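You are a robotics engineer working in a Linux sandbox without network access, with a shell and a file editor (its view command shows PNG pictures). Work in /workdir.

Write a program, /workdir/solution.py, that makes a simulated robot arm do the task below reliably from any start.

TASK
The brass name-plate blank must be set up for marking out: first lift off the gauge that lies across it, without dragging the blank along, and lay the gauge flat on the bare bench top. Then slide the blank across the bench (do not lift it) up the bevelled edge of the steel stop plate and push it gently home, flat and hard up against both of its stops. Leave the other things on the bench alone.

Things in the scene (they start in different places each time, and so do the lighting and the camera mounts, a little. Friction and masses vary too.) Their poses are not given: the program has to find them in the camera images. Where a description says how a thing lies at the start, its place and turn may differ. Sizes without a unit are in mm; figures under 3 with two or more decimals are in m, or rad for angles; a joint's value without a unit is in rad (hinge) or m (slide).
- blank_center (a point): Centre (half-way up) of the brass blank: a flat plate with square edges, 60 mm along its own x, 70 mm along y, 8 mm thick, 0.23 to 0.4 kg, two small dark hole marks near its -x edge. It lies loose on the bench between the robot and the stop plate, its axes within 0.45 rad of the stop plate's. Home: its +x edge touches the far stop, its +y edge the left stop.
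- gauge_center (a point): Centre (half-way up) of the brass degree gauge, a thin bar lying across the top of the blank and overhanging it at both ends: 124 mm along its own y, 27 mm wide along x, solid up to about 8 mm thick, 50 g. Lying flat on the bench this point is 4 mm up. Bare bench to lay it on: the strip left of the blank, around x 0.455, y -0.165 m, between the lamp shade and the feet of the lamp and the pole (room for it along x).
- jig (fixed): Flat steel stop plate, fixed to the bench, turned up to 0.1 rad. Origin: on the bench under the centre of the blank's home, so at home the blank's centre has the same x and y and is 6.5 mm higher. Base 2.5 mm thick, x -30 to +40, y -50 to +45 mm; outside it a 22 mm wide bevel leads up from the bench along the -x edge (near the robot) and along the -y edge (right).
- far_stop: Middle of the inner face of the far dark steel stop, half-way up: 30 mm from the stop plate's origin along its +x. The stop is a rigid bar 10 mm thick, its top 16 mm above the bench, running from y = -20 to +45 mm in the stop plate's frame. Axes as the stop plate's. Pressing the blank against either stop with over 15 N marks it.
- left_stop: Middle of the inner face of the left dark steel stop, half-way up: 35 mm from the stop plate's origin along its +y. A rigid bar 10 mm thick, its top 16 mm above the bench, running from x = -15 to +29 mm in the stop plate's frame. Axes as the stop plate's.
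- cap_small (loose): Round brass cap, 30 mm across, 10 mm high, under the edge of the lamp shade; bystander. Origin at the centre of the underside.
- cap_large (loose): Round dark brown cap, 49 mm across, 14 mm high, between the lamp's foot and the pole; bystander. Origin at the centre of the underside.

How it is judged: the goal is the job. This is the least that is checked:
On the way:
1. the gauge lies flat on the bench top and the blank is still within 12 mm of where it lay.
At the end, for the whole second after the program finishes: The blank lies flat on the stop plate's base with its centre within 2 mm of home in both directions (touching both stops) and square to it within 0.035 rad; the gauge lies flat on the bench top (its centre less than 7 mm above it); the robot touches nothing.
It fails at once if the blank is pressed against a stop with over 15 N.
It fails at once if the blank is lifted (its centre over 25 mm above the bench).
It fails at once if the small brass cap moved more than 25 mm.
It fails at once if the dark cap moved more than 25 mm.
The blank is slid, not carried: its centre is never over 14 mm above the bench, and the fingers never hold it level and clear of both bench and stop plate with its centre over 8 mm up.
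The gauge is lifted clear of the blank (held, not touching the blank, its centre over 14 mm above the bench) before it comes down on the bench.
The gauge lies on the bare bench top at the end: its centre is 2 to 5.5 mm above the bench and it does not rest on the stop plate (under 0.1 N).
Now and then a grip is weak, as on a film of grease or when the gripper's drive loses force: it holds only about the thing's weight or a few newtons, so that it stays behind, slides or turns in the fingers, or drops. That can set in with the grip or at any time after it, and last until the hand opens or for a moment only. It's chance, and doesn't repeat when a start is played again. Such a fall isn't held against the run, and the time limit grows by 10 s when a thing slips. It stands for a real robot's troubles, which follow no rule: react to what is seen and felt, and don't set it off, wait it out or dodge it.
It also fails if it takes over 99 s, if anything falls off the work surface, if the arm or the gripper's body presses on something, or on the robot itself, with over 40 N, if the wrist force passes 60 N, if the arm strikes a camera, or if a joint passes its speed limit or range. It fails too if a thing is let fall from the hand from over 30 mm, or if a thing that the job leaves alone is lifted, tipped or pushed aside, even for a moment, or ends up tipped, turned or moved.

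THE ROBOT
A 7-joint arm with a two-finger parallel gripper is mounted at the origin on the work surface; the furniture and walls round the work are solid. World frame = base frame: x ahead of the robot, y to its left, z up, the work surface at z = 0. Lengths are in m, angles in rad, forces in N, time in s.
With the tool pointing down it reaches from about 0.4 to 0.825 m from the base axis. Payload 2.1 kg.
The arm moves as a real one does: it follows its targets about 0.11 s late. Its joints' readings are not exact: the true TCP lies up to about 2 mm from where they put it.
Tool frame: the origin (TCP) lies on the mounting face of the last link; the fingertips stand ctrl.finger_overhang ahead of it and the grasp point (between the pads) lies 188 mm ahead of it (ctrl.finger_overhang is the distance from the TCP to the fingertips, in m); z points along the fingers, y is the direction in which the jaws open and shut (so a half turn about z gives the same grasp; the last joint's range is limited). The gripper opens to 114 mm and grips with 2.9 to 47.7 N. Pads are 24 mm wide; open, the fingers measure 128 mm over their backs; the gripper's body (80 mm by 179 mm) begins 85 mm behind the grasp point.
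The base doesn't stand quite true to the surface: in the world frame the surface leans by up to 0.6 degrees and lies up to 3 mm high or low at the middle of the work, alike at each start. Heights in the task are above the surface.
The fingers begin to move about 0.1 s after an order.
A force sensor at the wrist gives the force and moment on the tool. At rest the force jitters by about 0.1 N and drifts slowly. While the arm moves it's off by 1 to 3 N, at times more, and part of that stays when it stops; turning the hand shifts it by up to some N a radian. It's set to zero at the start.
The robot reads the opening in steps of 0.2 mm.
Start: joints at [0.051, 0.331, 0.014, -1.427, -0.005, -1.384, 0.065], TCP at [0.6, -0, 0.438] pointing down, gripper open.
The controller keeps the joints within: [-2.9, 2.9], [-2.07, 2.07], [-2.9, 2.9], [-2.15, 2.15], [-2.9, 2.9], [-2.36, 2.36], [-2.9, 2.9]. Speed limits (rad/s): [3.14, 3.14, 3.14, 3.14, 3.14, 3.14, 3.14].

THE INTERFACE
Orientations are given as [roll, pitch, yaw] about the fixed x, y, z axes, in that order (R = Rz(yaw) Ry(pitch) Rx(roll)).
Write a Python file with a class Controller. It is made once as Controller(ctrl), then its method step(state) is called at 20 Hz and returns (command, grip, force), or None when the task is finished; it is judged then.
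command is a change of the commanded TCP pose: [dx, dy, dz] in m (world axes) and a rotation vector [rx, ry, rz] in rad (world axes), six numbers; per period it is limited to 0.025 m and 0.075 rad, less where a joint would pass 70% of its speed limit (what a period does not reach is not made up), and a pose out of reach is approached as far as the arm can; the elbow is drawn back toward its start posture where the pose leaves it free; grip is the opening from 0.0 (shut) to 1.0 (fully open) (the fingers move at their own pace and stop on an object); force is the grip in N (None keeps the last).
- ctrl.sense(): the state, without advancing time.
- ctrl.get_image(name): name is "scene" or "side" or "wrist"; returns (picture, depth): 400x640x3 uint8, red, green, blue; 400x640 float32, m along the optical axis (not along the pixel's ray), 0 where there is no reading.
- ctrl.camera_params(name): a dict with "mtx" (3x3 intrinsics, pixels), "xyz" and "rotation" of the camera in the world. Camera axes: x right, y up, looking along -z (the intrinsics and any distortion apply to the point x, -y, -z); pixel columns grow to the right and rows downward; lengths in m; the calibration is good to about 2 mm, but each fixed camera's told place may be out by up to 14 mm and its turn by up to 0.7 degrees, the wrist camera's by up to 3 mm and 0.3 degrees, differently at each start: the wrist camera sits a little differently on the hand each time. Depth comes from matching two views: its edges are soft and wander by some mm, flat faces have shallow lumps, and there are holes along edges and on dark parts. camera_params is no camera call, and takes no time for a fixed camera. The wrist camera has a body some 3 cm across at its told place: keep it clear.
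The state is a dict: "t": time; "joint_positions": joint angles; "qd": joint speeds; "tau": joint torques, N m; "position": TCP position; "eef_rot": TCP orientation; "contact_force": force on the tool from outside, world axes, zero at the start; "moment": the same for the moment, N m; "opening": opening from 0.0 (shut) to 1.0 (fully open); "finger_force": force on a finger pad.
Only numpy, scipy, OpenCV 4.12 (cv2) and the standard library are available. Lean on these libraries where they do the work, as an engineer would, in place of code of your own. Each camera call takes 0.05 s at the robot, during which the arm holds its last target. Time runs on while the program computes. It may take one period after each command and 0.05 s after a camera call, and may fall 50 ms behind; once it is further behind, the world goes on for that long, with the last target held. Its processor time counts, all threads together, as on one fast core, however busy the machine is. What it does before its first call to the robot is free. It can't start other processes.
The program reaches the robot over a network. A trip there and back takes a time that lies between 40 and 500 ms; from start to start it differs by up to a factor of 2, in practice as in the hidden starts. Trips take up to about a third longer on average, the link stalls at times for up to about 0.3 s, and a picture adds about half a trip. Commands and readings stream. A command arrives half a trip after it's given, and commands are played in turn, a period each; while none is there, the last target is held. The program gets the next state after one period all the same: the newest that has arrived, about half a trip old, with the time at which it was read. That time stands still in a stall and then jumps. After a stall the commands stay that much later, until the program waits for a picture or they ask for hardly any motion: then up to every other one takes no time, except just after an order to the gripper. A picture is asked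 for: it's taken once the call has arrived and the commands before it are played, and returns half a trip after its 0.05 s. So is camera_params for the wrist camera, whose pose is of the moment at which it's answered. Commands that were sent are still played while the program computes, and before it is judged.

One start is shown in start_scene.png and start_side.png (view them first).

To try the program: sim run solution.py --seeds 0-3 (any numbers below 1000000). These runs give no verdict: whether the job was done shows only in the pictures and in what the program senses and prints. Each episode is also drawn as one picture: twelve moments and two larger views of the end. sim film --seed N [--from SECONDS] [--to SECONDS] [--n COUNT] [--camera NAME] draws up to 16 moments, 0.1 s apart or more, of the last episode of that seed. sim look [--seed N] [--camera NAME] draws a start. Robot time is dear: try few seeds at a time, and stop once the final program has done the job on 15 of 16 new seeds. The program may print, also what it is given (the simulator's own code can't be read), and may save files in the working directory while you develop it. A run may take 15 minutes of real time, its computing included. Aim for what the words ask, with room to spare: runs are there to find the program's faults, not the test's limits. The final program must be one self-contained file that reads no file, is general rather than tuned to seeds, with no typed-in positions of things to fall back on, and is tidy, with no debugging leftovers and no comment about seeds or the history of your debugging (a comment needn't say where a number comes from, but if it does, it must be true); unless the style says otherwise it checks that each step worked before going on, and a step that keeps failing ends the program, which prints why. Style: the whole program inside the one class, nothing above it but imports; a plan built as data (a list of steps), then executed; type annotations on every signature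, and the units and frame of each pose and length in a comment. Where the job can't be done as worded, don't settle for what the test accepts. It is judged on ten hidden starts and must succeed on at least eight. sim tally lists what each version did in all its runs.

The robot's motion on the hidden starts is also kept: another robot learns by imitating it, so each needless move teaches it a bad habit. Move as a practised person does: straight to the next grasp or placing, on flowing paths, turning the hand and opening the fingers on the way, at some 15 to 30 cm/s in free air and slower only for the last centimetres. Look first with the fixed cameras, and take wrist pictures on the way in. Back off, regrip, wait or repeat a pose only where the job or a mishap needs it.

View /workdir/start_scene.png

View /workdir/start_side.png

```bash
cd /workdir; ls -la; sim --help; sim run --help; sim look --help; sim film --help; nproc; python -V
```

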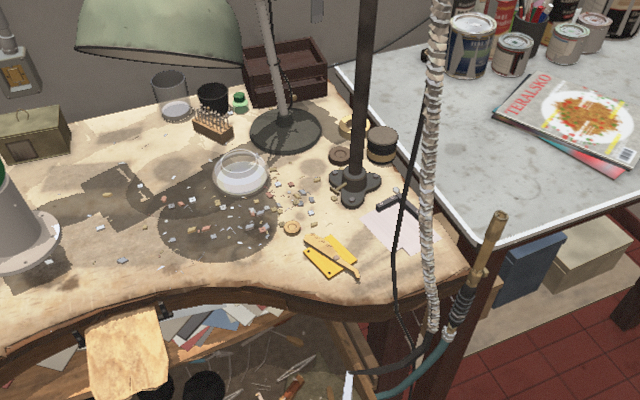

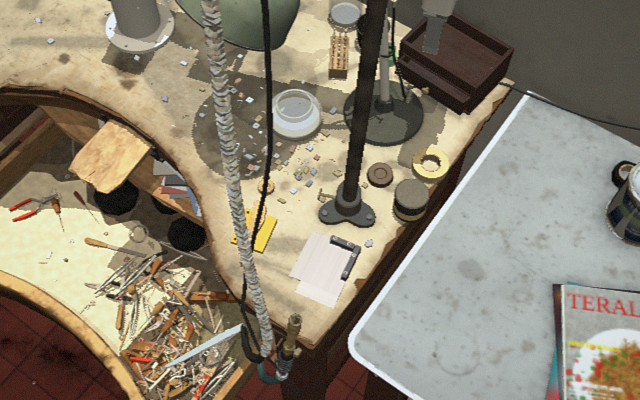

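```text
total 944
drwxr-xr-x  3 agent agent   4096 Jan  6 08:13 .
drwxr-xr-x 23 root  root    4096 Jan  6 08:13 ..
drwxr-xr-x  2 agent agent   4096 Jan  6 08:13 pics
-rw-r--r--  1 agent agent 464977 Jan  1  1970 start_scene.png
-rw-r--r--  1 agent agent 486908 Jan  1  1970 start_side.png
usage: sim [-h] {run,look,film,tally} ...

positional arguments:
  {run,look,film,tally}

options:
  -h, --help            show this help message and exit
usage: sim run [-h] [--seeds SEEDS] [--film] program

positional arguments:
  program

options:
  -h, --help     show this help message and exit
  --seeds SEEDS
  --film
usage: sim look [-h] [--seed SEED] [--camera CAMERA]

options:
  -h, --help       show this help message and exit
  --seed SEED
  --camera CAMERA
usage: sim film [-h] [--seed SEED] [--from START] [--to STOP] [--n N]
                [--camera CAMERA]

options:
  -h, --help       show this help message and exit
  --seed SEED
  --from START
  --to STOP
  --n N
  --camera CAMERA
4
Python 3.13.15
```

```bash
cd /workdir; mkdir -p dev; cat > dev/cap.py <<'E'
import numpy as np, pickle, time, os
class Controller:
    def __init__(s, ctrl):
        s.c=ctrl; s.n=0
        print([a for a in dir(ctrl) if not a.startswith('_')], ctrl.finger_overhang)
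        d={}
        st=ctrl.sense(); print(st)
        for n in ['scene','side','wrist']:
            im,dp=ctrl.get_image(n); p=ctrl.camera_params(n); d[n]=(im,dp,p); print(n,p, ctrl.sense()['t'])
        d['st']=st
        k=len([f for f in os.listdir('/workdir/dev') if f.startswith('cap_')])
        pickle.dump(d,open(f'/workdir/dev/cap_{k}.pkl','wb'))
    def step(s,st):
        s.n+=1
        print(st['t'])
        if s.n>4: return None
        return [0]*6,1.0,None
E
sim run dev/cap.py --seeds 0; ls pics dev; sim look --seed 1; sim look --seed 1 --camera wrist
```

```text
seed 0: ran (2.29 s)
  peaks (forces smoothed over 0.04 s; joint_speed as a share of its limit): {'wrist_N': 0.01, 'joint_speed': 0.0}
  printed:
    ['PlanningError', 'camera_params', 'finger_overhang', 'get_image', 'sense'] 0.199
    {'t': 0.0, 'joint_positions': array([ 5.10841205e-02,  3.30598067e-01,  1.72642477e-02, -1.42729605e+00,
           -1.06148771e-04, -1.38367110e+00,  6.58966678e-02]), 'qd': array([-0.00371317, -0.00168047, -0.00299306,  0.00075646,  0.00253627,
            0.00560072,  0.00088024]), 'tau': array([ 1.73028368e-02, -2.38883618e+01, -9.13840322e-01,  1.25220544e+01,
           -3.96645699e-01, -2.64267448e-01,  3.14756034e-02]), 'position': array([0.60013236, 0.00221327, 0.43723815]), 'eef_rot': array([-3.13610018e+00,  2.89005006e-04,  1.53731643e-03]), 'contact_force': array([0., 0., 0.]), 'moment': array([-0.00341068, -0.00220615, -0.0051302 ]), 'finger_force': 0.0, 'opening': 1.0006693676237448}
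    scene {'mtx': array([[496.62608766,   0.        , 325.14363698],
           [  0.        , 496.62608766, 205.24484109],
           [  0.        ,   0.        ,   1.        ]]), 'xyz': array([ 0.09828743, -0.7544977 ,  0.65540385]), 'rotation': array([ 0.75124985,  0.03295763, -0.68506643])} 0.1583
    side {'mtx': array([[772.52079125,   0.        , 308.88586619],
           [  0.        , 772.52079125, 192.51429724],
           [  0.        ,   0.        ,   1.        ]]), 'xyz': array([ 0.72337738, -0.89142607,  1.1688825 ]), 'rotation': array([0.52948296, 0.01793337, 0.40567984])} 0.3667
    wrist {'mtx': array([[401.58297987,   0.        , 318.54435954],
           [  0.        , 401.58297987, 199.48640862],
           [  0.        ,   0.        ,   1.        ]]), 'xyz': array([ 0.66677304, -0.00595315,  0.41878285]), 'rotation': array([-0.22919424,  0.00416234, -1.56933494])} 0.6833
    0.6833
    0.7333
    0.7833
    0.8333
    0.8833
seed 0 drawn, picture: /workdir/pics/film_1_0.png
1 run
dev:
cap.py
cap_0.pkl

pics:
film_1_0.png
picture: /workdir/pics/look_1.png
picture: /workdir/pics/look_2.png
```

View /workdir/pics/film_1_0.png

View /workdir/pics/look_1.png

View /workdir/pics/look_2.png

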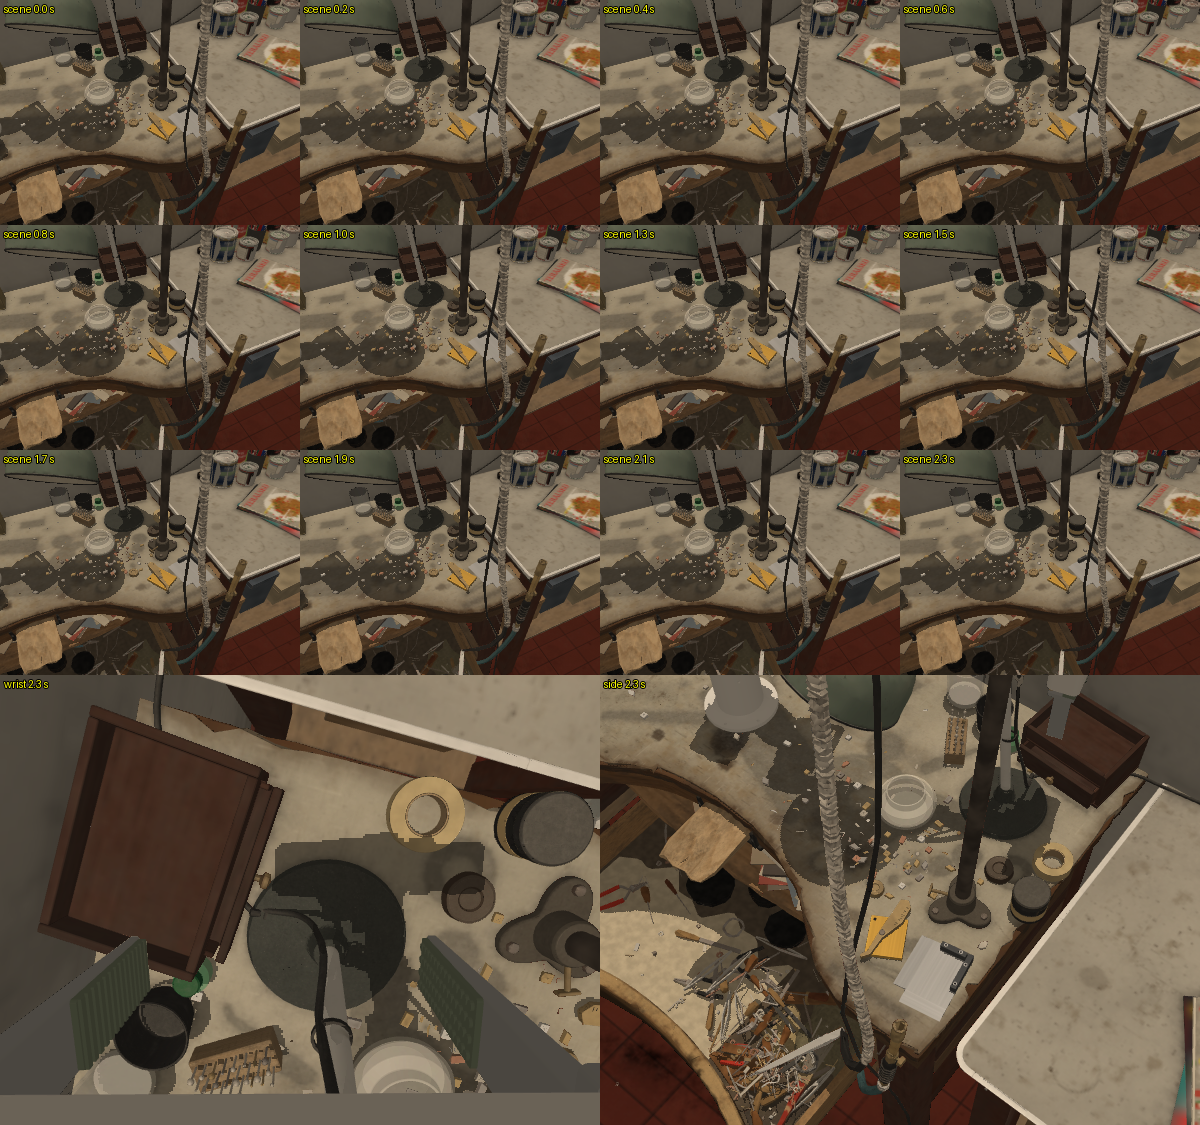

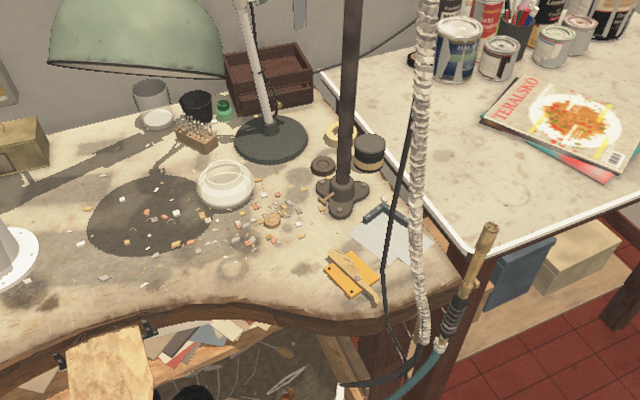

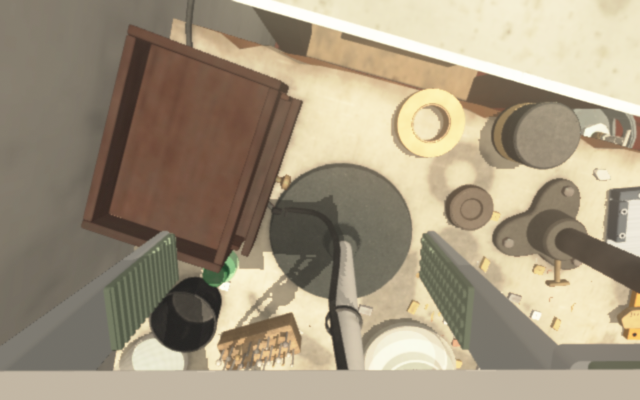

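```bash
cd /workdir; python -c "import matplotlib; print(matplotlib.__version__)"; cat > dev/util.py <<'E'
import numpy as np, pickle, cv2
from scipy.spatial.transform import Rotation as Rot
def cloud(im,dp,p):
    K=p['mtx']; v,u=np.mgrid[:400,:640]
    c=np.stack([(u-K[0,2])/K[0,0]*dp,-(v-K[1,2])/K[1,1]*dp,-dp],-1)
    R=Rot.from_euler('xyz',p['rotation']).as_matrix()
    return c@R.T+p['xyz']
def plot(P,C,ax,lo,hi,s,order):
    W=int((hi[0]-lo[0])*s);H=int((hi[1]-lo[1])*s)
    img=np.full((H,W,3),(0,0,60),np.uint8)
    o=np.argsort(order);P=P[o];C=C[o]
    u=((P[:,ax[0]]-lo[0])*s).astype(int);v=H-1-((P[:,ax[1]]-lo[1])*s).astype(int)
    m=(u>=0)&(u<W-1)&(v>=0)&(v<H-1)
    for a in(0,1):
      for b in (0,1): img[v[m]+a,u[m]+b]=C[m]
    for x in np.arange(np.ceil(lo[0]*10)/10,hi[0],.1):
        X=int((x-lo[0])*s);cv2.line(img,(X,0),(X,H),(0,255,255),1);cv2.putText(img,'%.1f'%x,(X+2,12),0,.45,(255,255,255))
    for y in np.arange(np.ceil(lo[1]*10)/10,hi[1],.1):
        Y=H-1-int((y-lo[1])*s);cv2.line(img,(0,Y),(W,Y),(0,255,255),1);cv2.putText(img,'%.1f'%y,(2,Y-2),0,.45,(255,255,255))
    return img[...,::-1]
E
cat > dev/v1.py <<'E'
from util import *
d=pickle.load(open('cap_0.pkl','rb'))
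P=[];C=[]
for n in ['scene','side','wrist']:
    w=cloud(*d[n]);m=d[n][1]>0;P.append(w[m]);C.append(d[n][0][m])
P=np.concatenate(P);C=np.concatenate(C)
m=P[:,2]>-.03
a=plot(P[m],C[m],(0,1),(0,-.65),(.9,.25),900,P[m,2])
m=(P[:,2]>.03)
H=cv2.applyColorMap(np.clip(P[m,2]/.7*255,0,255).astype(np.uint8)[:,None],cv2.COLORMAP_JET)[:,0,::-1]
b=plot(P[m],H,(0,1),(0,-.65),(.9,.25),900,P[m,2])
cv2.imwrite('a.png',np.hstack([a,b]))
m=(P[:,0]<.72)&(P[:,1]<.15)&(P[:,0]>.1)
a=plot(P[m],C[m],(0,2),(0,-.05),(.9,.8),900,-P[m,1]);b=plot(P[m],C[m],(1,2),(-.65,-.05),(.25,.8),900,-P[m,0])
cv2.imwrite('b.png',np.hstack([a,b]))
E
cd dev; python v1.py
```

View /workdir/dev/a.png

View /workdir/dev/b.png

```text
Traceback (most recent call last):
  File "<string>", line 1, in <module>
    import matplotlib; print(matplotlib.__version__)
    ^^^^^^^^^^^^^^^^^
ModuleNotFoundError: No module named 'matplotlib'
```

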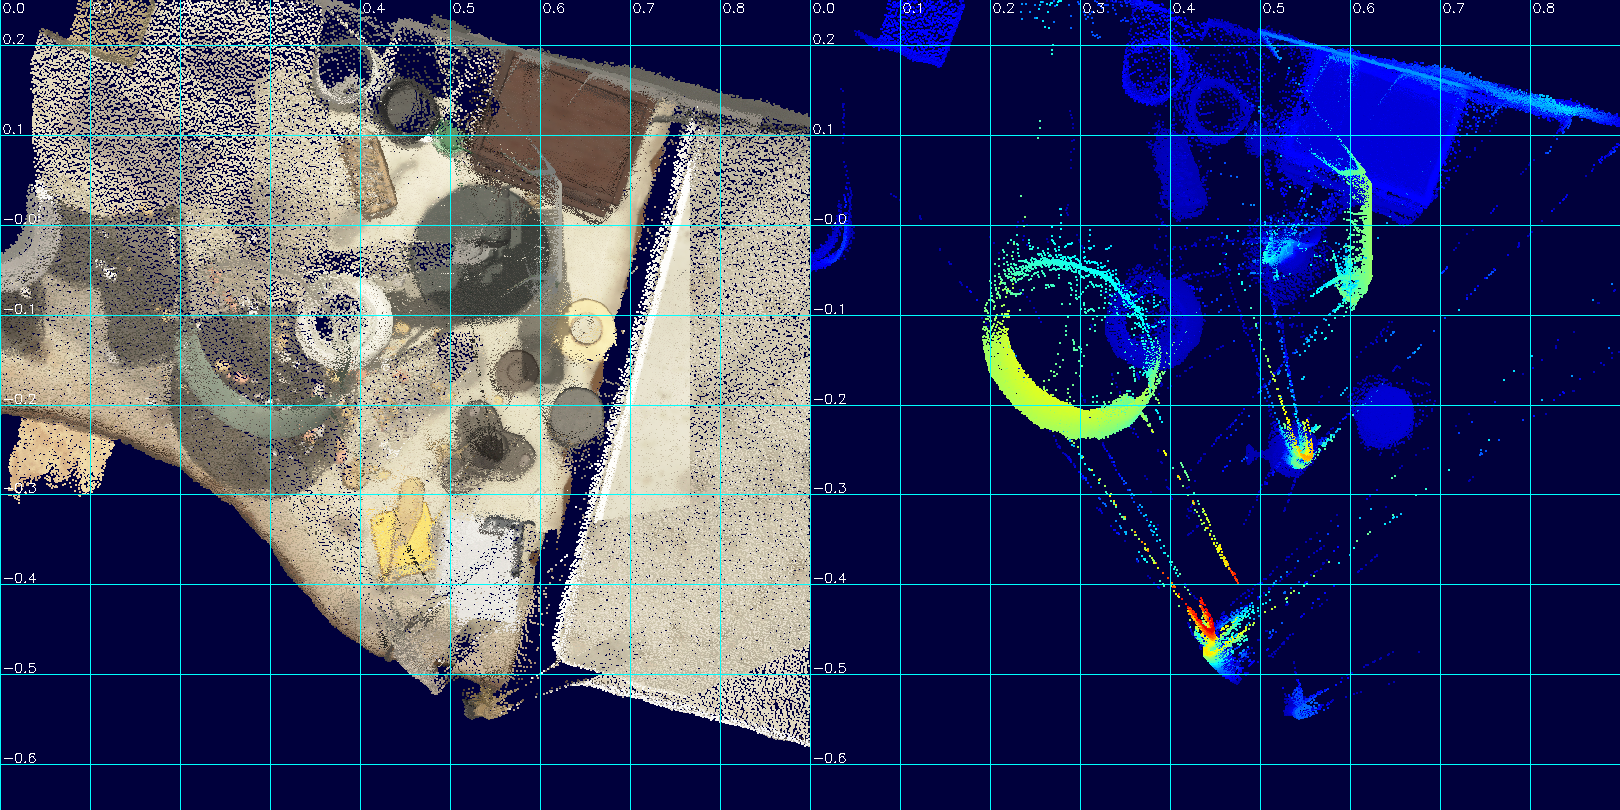

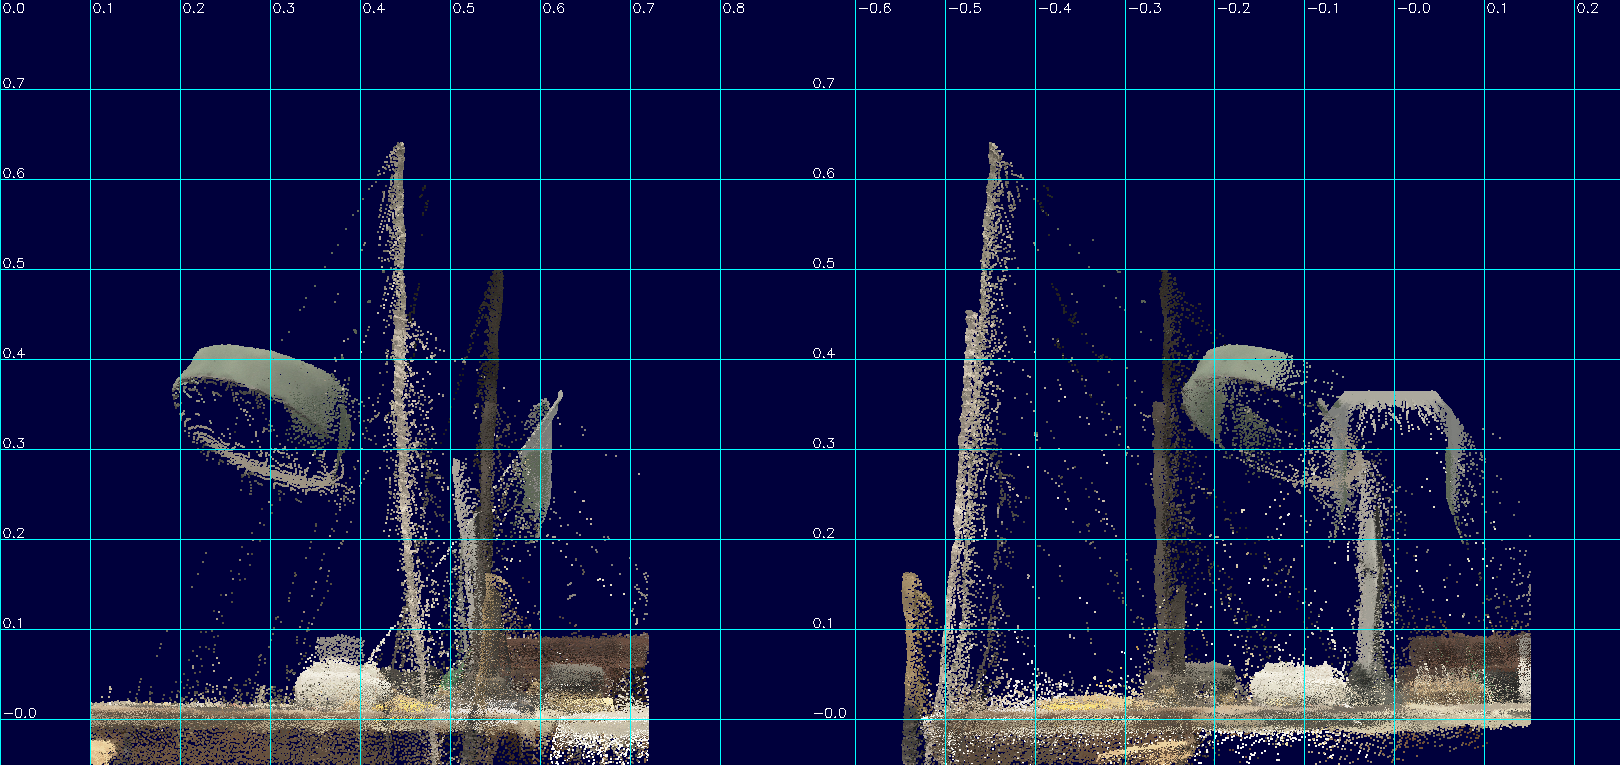

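```bash
cd /workdir; sim look --seed 2 --camera side; sim look --seed 3 --camera side; sim look --seed 4 --camera side; sim look --seed 5 --camera side; for s in 2 3 4 5; do sim look --seed $s; done; ls pics; python - <<'E'
import cv2,numpy as np
I=[cv2.imread(f'/workdir/pics/look_{i}.png') for i in range(3,11)]
cv2.imwrite('/workdir/dev/a.png',np.vstack([np.hstack([I[i],I[i+4]]) for i in range(4)]))
E
```

View /workdir/dev/a.png

```text
picture: /workdir/pics/look_3.png
picture: /workdir/pics/look_4.png
picture: /workdir/pics/look_5.png
picture: /workdir/pics/look_6.png
picture: /workdir/pics/look_7.png
picture: /workdir/pics/look_8.png
picture: /workdir/pics/look_9.png
picture: /workdir/pics/look_10.png
film_1_0.png
look_1.png
look_10.png
look_2.png
look_3.png
look_4.png
look_5.png
look_6.png
look_7.png
look_8.png
look_9.png
```

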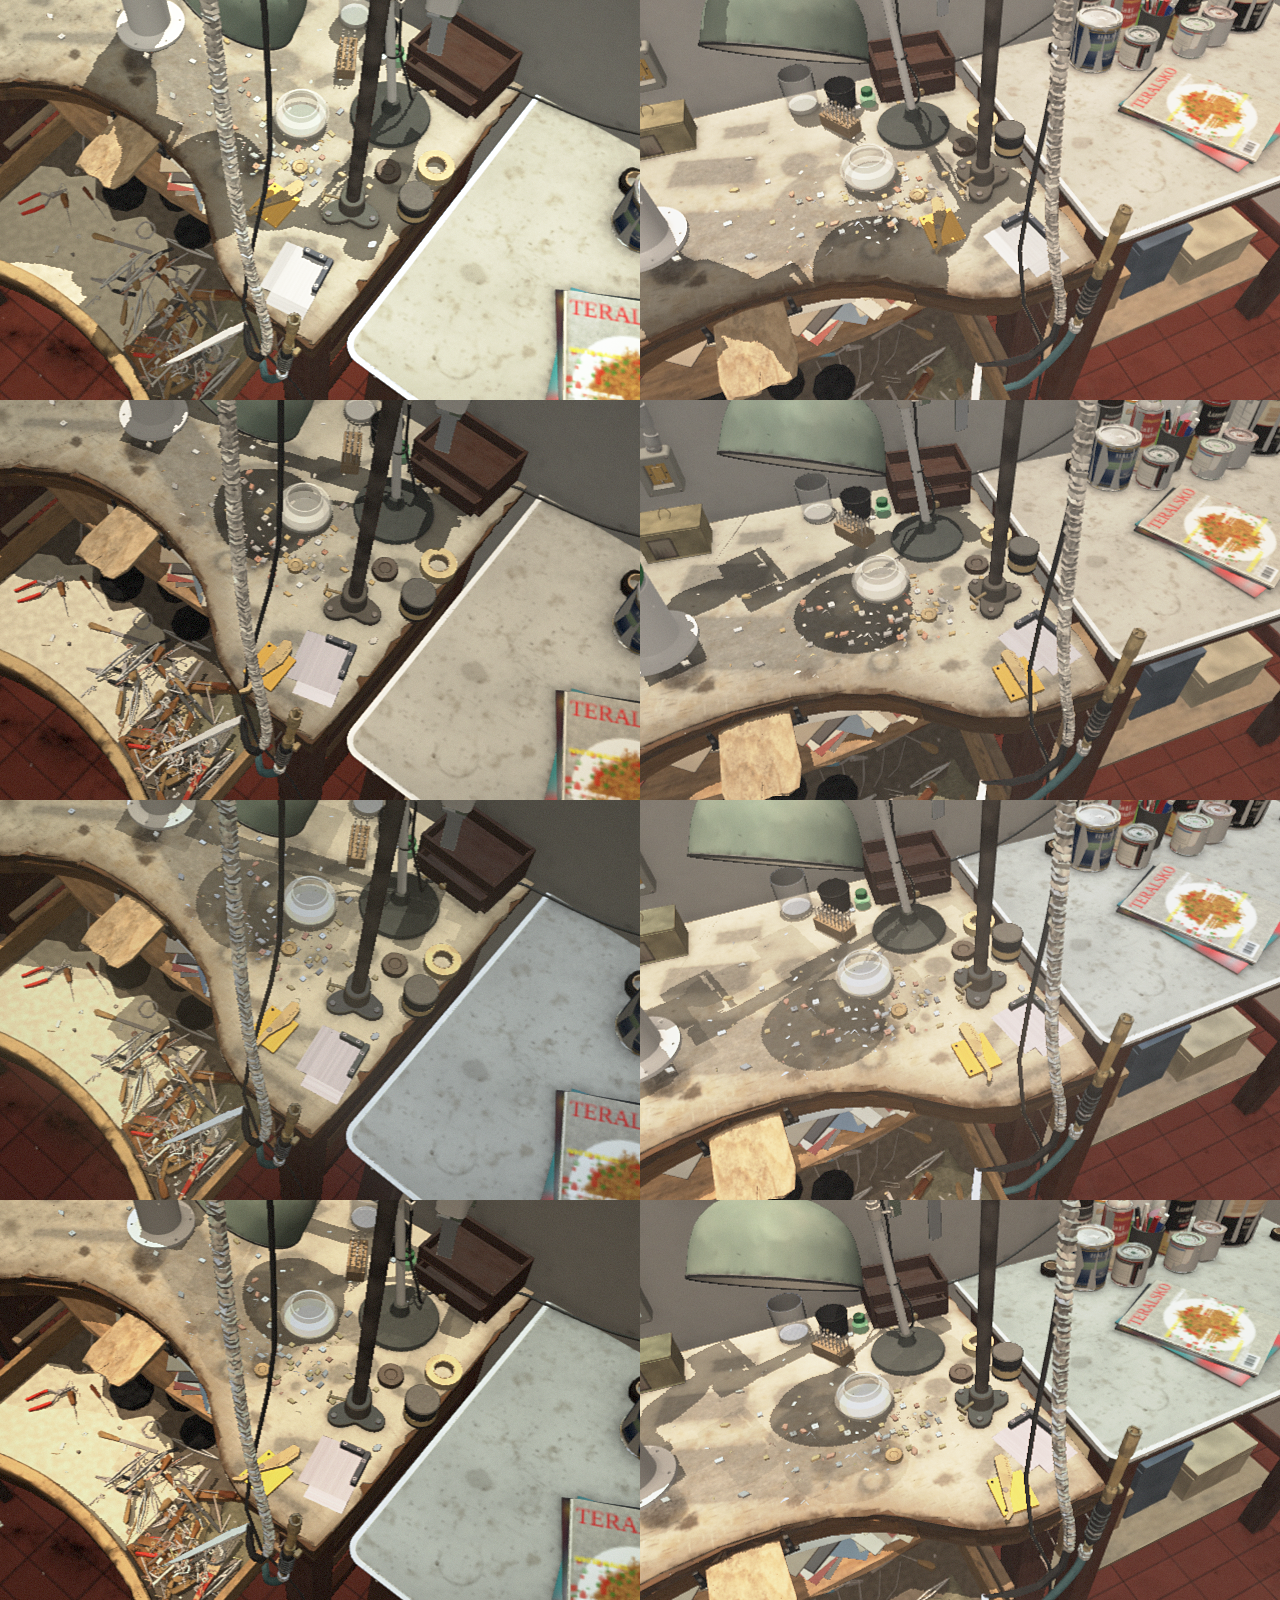

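```bash
cd /workdir; cat > dev/survey.py <<'E'
import numpy as np, pickle
from scipy.spatial.transform import Rotation as Rot
D=Rot.from_euler('xyz',[np.pi,0,0])
def O(rx=0,ry=0,rz=0): return Rot.from_euler('xyz',[rx,ry,rz])*D
W=[((.62,0,.62),O()),((.62,0,.72),O(0,.3)),((.62,-.03,.74),O(-.6,0.1)),((.62,-.05,.76),O(-1.2,0)),((.62,-.05,.76),O(-1.2,0,-.6)),((.62,-.03,.78),O(-.6,0.1,-.7)),((.62,0,.62),O(0,0,-.7))]
class Controller:
    def __init__(s, ctrl):
        s.c=ctrl; s.g=s.run(); s.log=[]; s.pics=[]
    def run(s):
        st=s.st; p=st['position'].copy(); R=Rot.from_euler('xyz',st['eef_rot'])
        for q,Q in W:
            q=np.array(q); rv=(Q*R.inv()).as_rotvec(); n=int(max(np.linalg.norm(q-p)/.007,np.linalg.norm(rv)/.03))+1
            for i in range(n):
                if np.linalg.norm(s.st['contact_force'])>20: print('hit',s.st); return
                yield np.r_[(q-p)/n,rv/n],1.0,None
            p,R=q,Q
            for i in range(6): yield np.zeros(6),1.0,None
            im,dp=s.c.get_image('wrist'); s.pics.append((im,dp,s.c.camera_params('wrist'),s.c.sense()))
            print(s.c.sense()['position'],s.c.sense()['joint_positions'].round(2),s.c.sense()['contact_force'])
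    def step(s,st):
        s.st=st; s.log.append(st)
        r=next(s.g,None)
        if r is None: pickle.dump((s.log,s.pics),open('/workdir/dev/survey.pkl','wb'))
        return r
E
sim run dev/survey.py --seeds 0; cd dev; cat > v2.py <<'E'
from util import *
log,pics=pickle.load(open('survey.pkl','rb'))
I=[p[0][...,::-1] for p in pics]
while len(I)%2: I.append(I[0]*0)
cv2.imwrite('a.png',np.vstack([np.hstack(I[i:i+2]) for i in range(0,len(I),2)]))
E
python v2.py
```

View /workdir/dev/a.png

```text
seed 0: ran (8.64 s)
  peaks (forces smoothed over 0.04 s; joint_speed as a share of its limit): {'wrist_N': 41.15, 'joint_speed': 0.31}
  printed:
    [ 0.61963259 -0.00213738  0.62055404] [ 0.01  0.38  0.07 -0.95 -0.03 -1.81  0.08] [ 0.50312906  0.29929678 -0.49124066]
    [ 0.60554523 -0.00360686  0.70184765] [-0.04  0.51  0.23 -0.56 -0.1  -2.35  0.13] [-0.10948589  0.01817724 -0.47953912]
    [ 0.60272677 -0.03206321  0.72318004] [ 0.13  0.45 -0.01 -0.72 -0.67 -2.03 -0.2 ] [-0.69856876 -1.07088903 -3.16804071]
    [ 0.60454441 -0.05217937  0.74226277] [ 0.31  0.43 -0.28 -0.92 -1.11 -1.71 -0.19] [ 0.13195754 -3.6807555  -4.61468671]
    hit {'t': 7.2333, 'joint_positions': array([ 0.301459  ,  0.50496954, -0.32680834, -0.81917943, -1.09769301,
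           -1.82901167, -0.20660677]), 'qd': array([-0.05501667,  0.25402937, -0.11995521,  0.31700832,  0.02930465,
           -0.22547662, -0.13564771]), 'tau': array([ -0.37616222, -23.09213647,  -7.21410523,  11.81448014,
            -1.53743932,  -7.68151706,   1.20391144]), 'position': array([ 0.61067033, -0.05305981,  0.74181269]), 'eef_rot': array([ 1.93157529,  0.01355351, -0.12004804]), 'contact_force': array([ 20.10774709, -13.76719576,  -0.63416404]), 'moment': array([-0.49403832, -0.25965723,  4.68212973]), 'finger_force': 10.384480878710747, 'opening': 1.0006693676237448}
seed 0 drawn, picture: /workdir/pics/film_2_0.png
1 run
```

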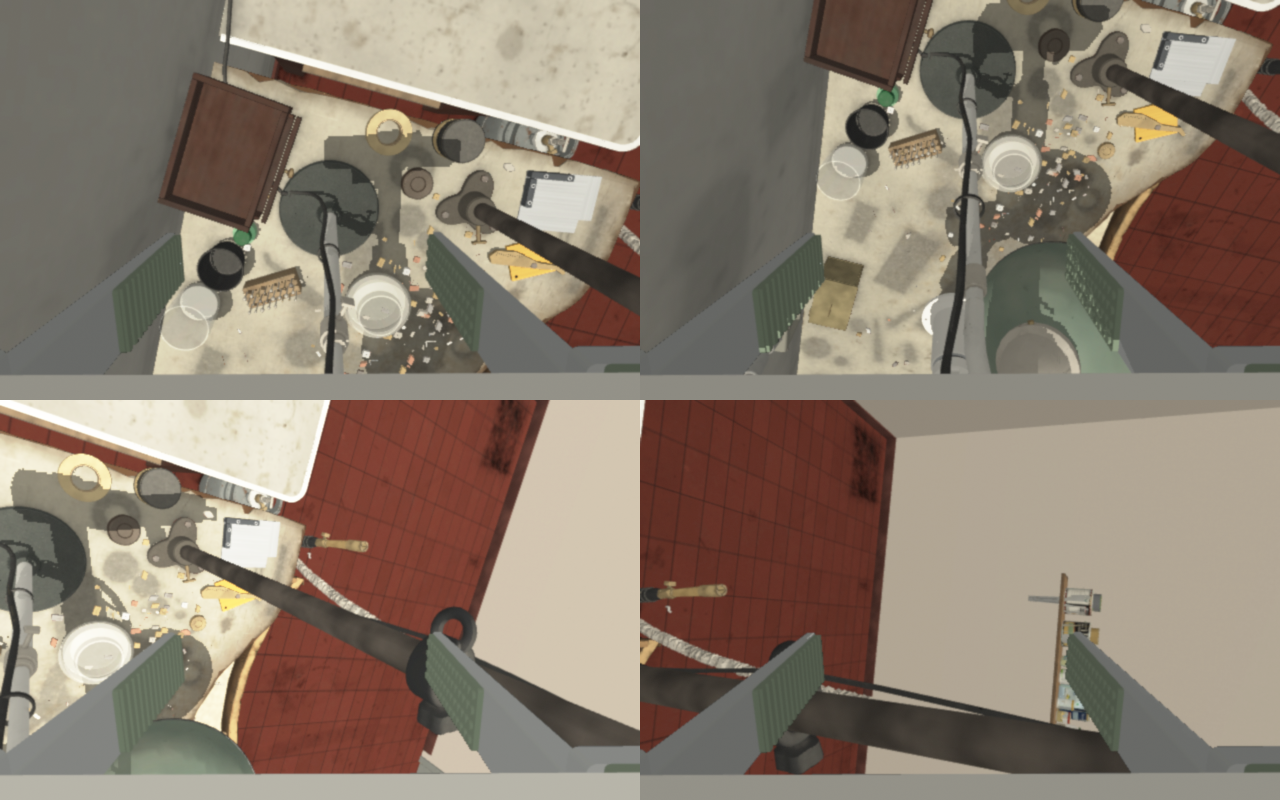

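```bash
cd /workdir/dev; cat > v3.py <<'E'
from util import *
d=pickle.load(open('cap_0.pkl','rb'))
log,pics=pickle.load(open('survey.pkl','rb'))
P=[];C=[]
for im,dp,p in [d['scene'],d['side']]+[x[:3] for x in pics]:
    w=cloud(im,dp,p)
    g=cv2.dilate(dp,np.ones((3,3)))-cv2.erode(dp,np.ones((3,3)))
    m=(dp>0)&(g<.02)
    if p['mtx'][0,0]<420:
        m[370:]=0; m[230:,:190]&=dp[230:,:190]>.22; m[230:,420:]&=dp[230:,420:]>.22
    P.append(w[m]);C.append(im[m])
P=np.concatenate(P);C=np.concatenate(C)
np.savez('map.npz',P=P,C=C)
m=(P[:,2]>.1)
H=cv2.applyColorMap(np.clip(P[m,2]/.9*255,0,255).astype(np.uint8)[:,None],cv2.COLORMAP_JET)[:,0,::-1]
b=plot(P[m],H,(0,1),(0.1,-.6),(.7,.1),1200,P[m,2])
a=plot(P[m],C[m],(0,1),(0.1,-.6),(.7,.1),1200,P[m,2])
cv2.imwrite('a.png',np.hstack([a,b]))
m=(P[:,0]<.62)&(P[:,1]<.1)&(P[:,0]>.1)&(P[:,1]>-.6)
C=np.clip(C*1.5+30,0,255).astype(np.uint8)
a=plot(P[m],C[m],(0,2),(0.1,-.05),(.7,.9),1100,-P[m,1]);b=plot(P[m],C[m],(1,2),(-.6,-.05),(.1,.9),1100,P[m,0])
cv2.imwrite('b.png',np.hstack([a,b]))
E
python v3.py
```

View /workdir/dev/a.png

View /workdir/dev/b.png

View /workdir/pics/film_2_0.png

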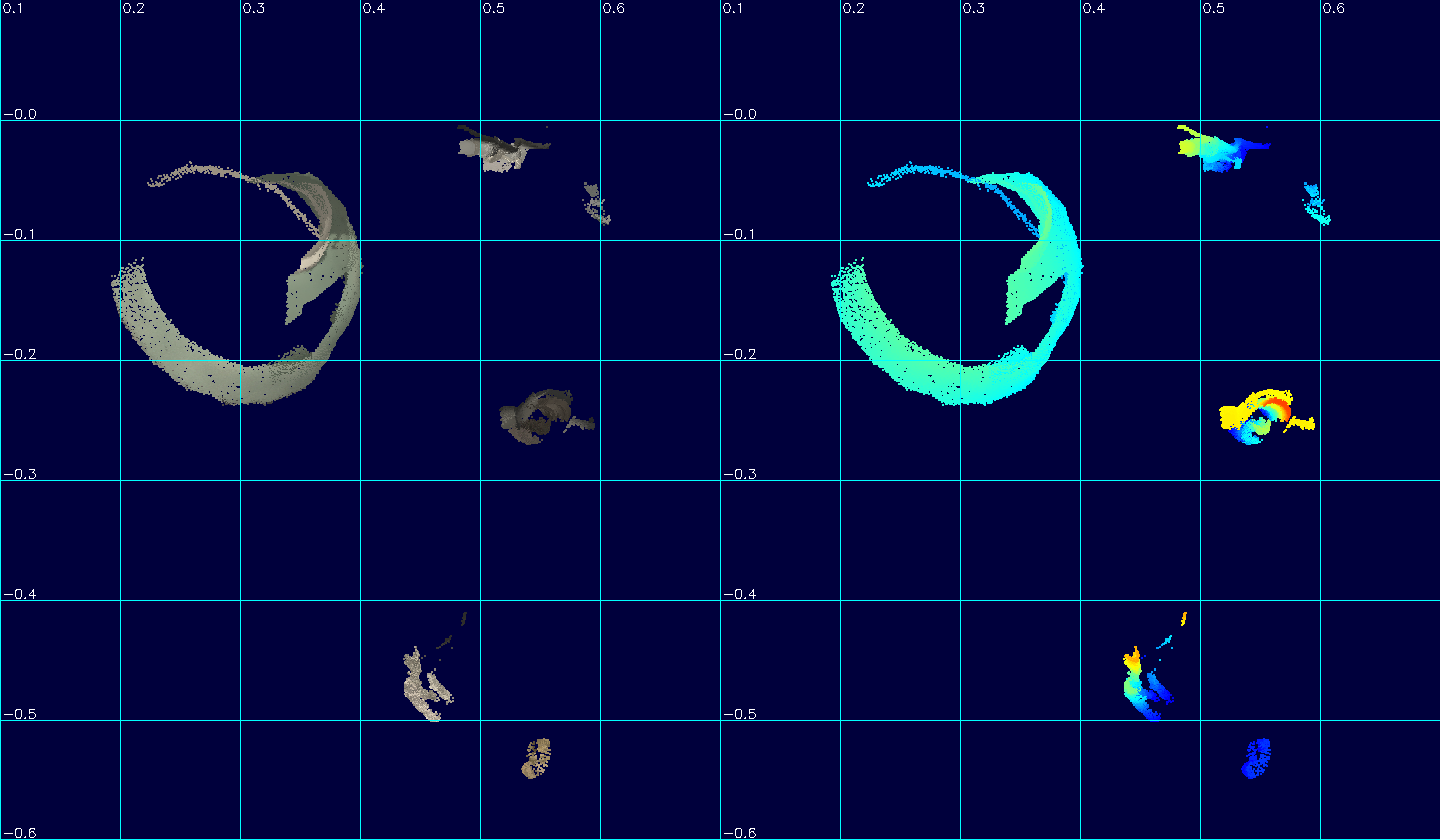

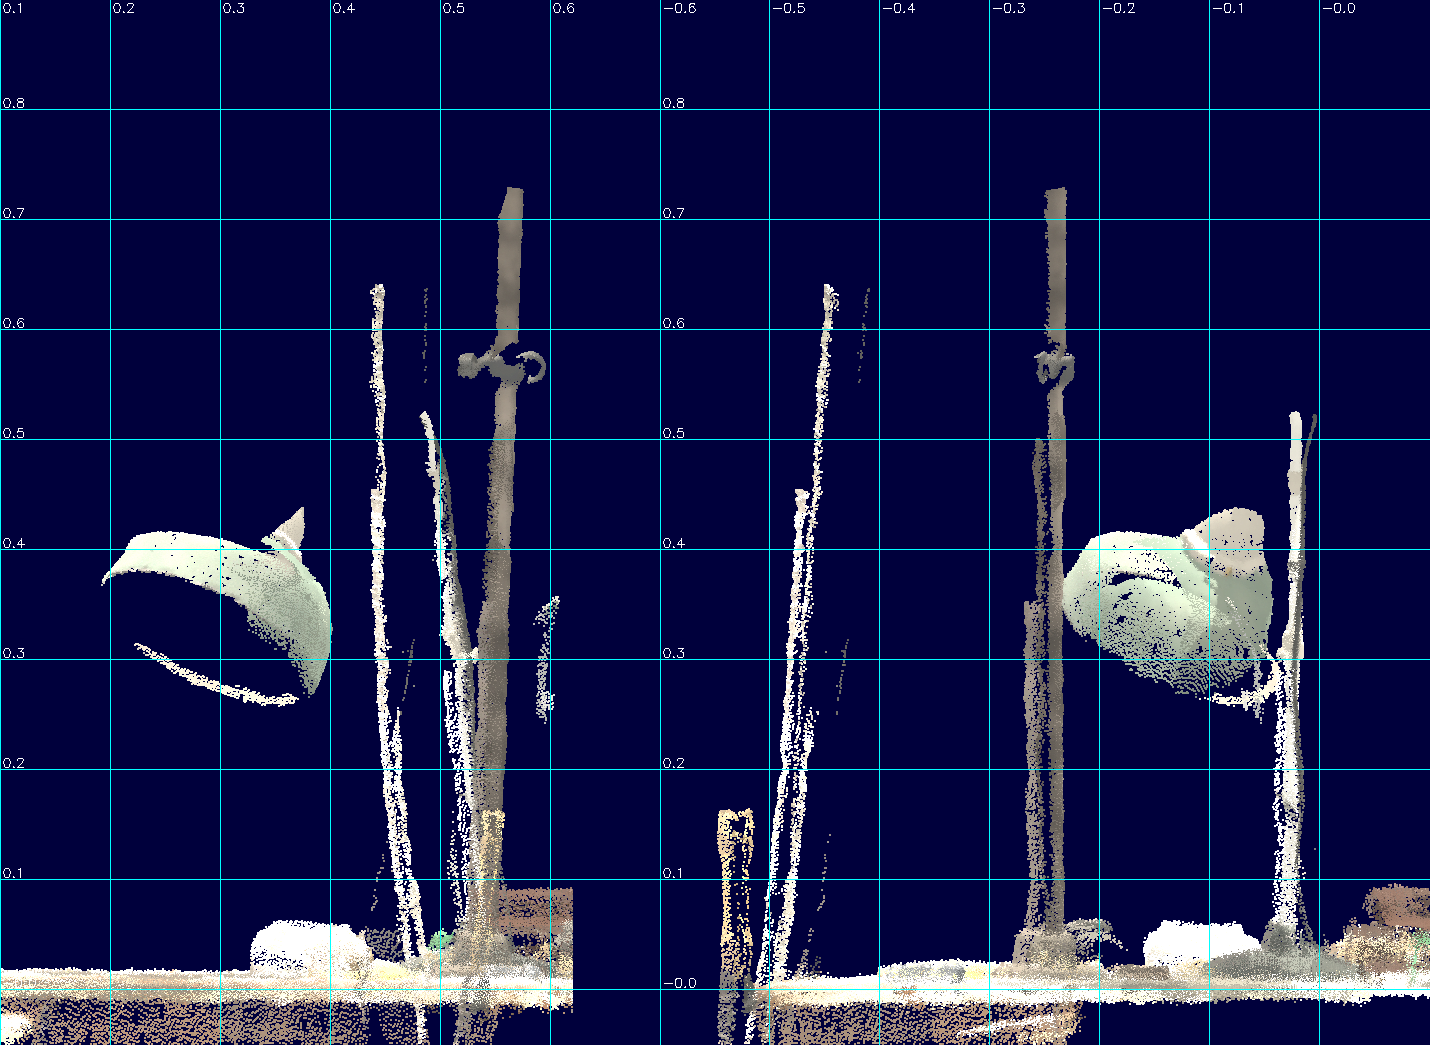

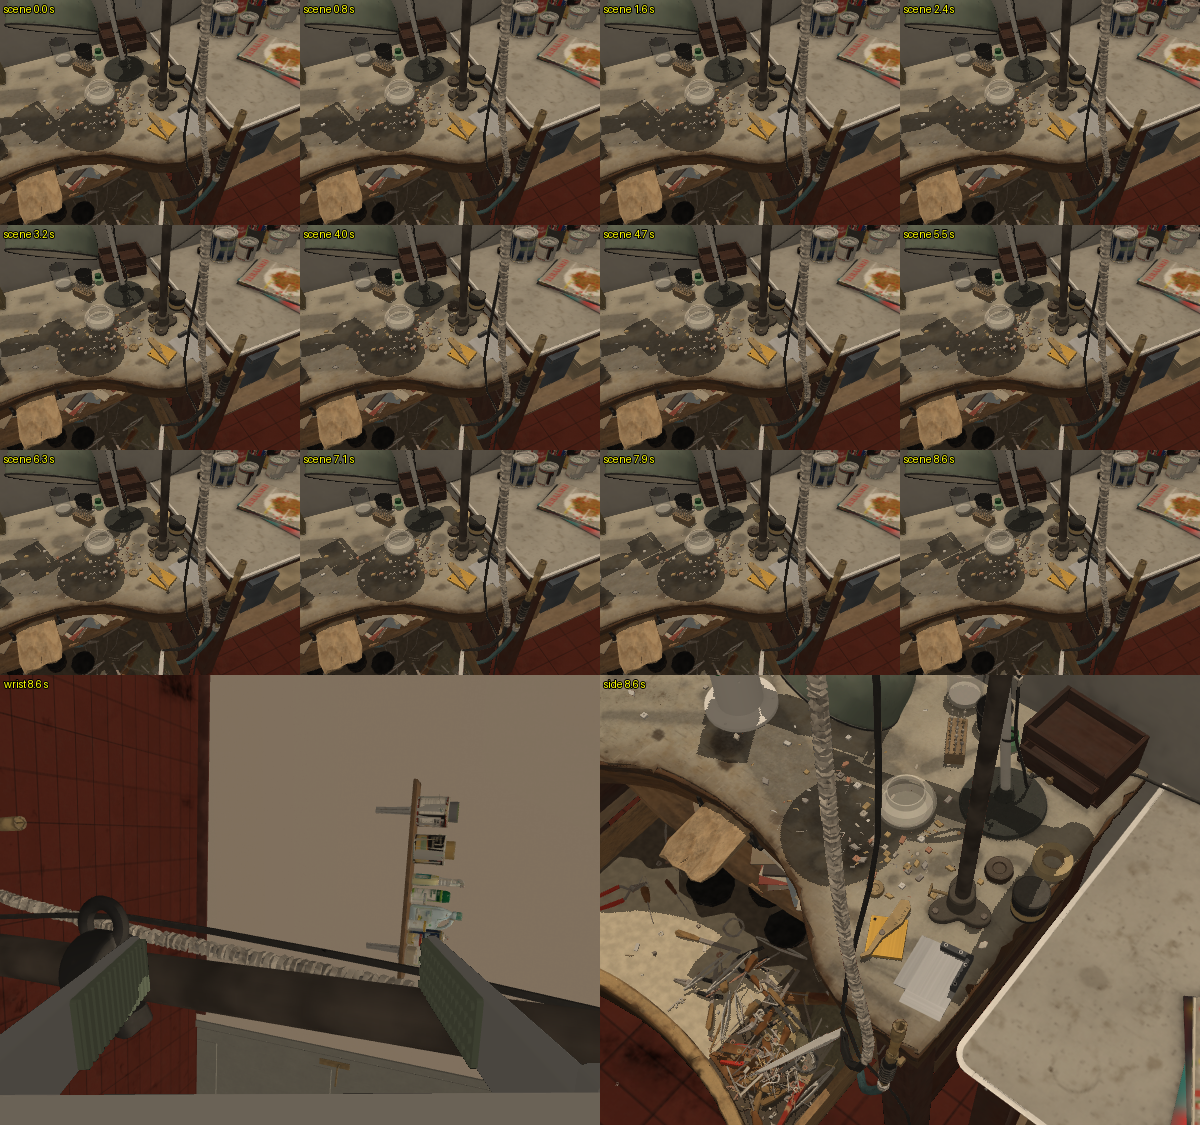

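```bash
cd /workdir/dev; cat > kin.py <<'E'
from util import *
from scipy.optimize import least_squares
log,pics=pickle.load(open('survey.pkl','rb'))
Q=np.array([s['joint_positions'] for s in log]);X=np.array([s['position'] for s in log]);RR=Rot.from_euler('xyz',[s['eef_rot'] for s in log])
import itertools
def frames(q,sg):
    R=np.eye(3);out=[]
    for i in range(7):
        a=np.array([0,0,1.]) if i%2==0 else np.array([0,1.,0])
        R=R@Rot.from_rotvec(a*sg[i]*q[i]).as_matrix();out.append(R)
    return out
best=[]
for sg in itertools.product([1,-1],repeat=7):
    Rs=Rot.from_matrix([frames(q,sg)[-1] for q in Q[::8]]).inv()*RR[::8]
    best.append(((Rs*Rs.mean().inv()).magnitude().max(),sg,Rs.mean().as_rotvec()))
best.sort(key=lambda x:x[0]);print(best[:3])
sg=best[0][1]
A=np.array([np.hstack([np.array([[0],[0],[1.]])]+[frames(q,sg)[i][:,[0,1,2]] for i in (1,3,5)]+[frames(q,sg)[i][:,[1]] for i in (2,4)]) for q in Q]).reshape(-1,12)
x,*_=np.linalg.lstsq(A,X.ravel(),rcond=1e-4);print(x.round(4),np.abs(A@x-X.ravel()).max())
E
python kin.py
```

```text
[(np.float64(4.697710346822066e-16), (1, 1, 1, -1, 1, -1, 1), array([2.18635751e-16, 0.00000000e+00, 3.14159265e+00])), (np.float64(0.35545136217905093), (-1, 1, -1, -1, 1, -1, 1), array([-0.08201791, -0.03002486,  2.96215506])), (np.float64(0.35826768426151456), (-1, 1, -1, -1, 1, -1, -1), array([-0.09864428, -0.01375219,  2.87582757]))]
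[ 0.2136  0.      0.0664  0.475  -0.     -0.0337  0.4515 -0.     -0.018
  0.1412 -0.0337 -0.018 ] 7.771561172376096e-16
```

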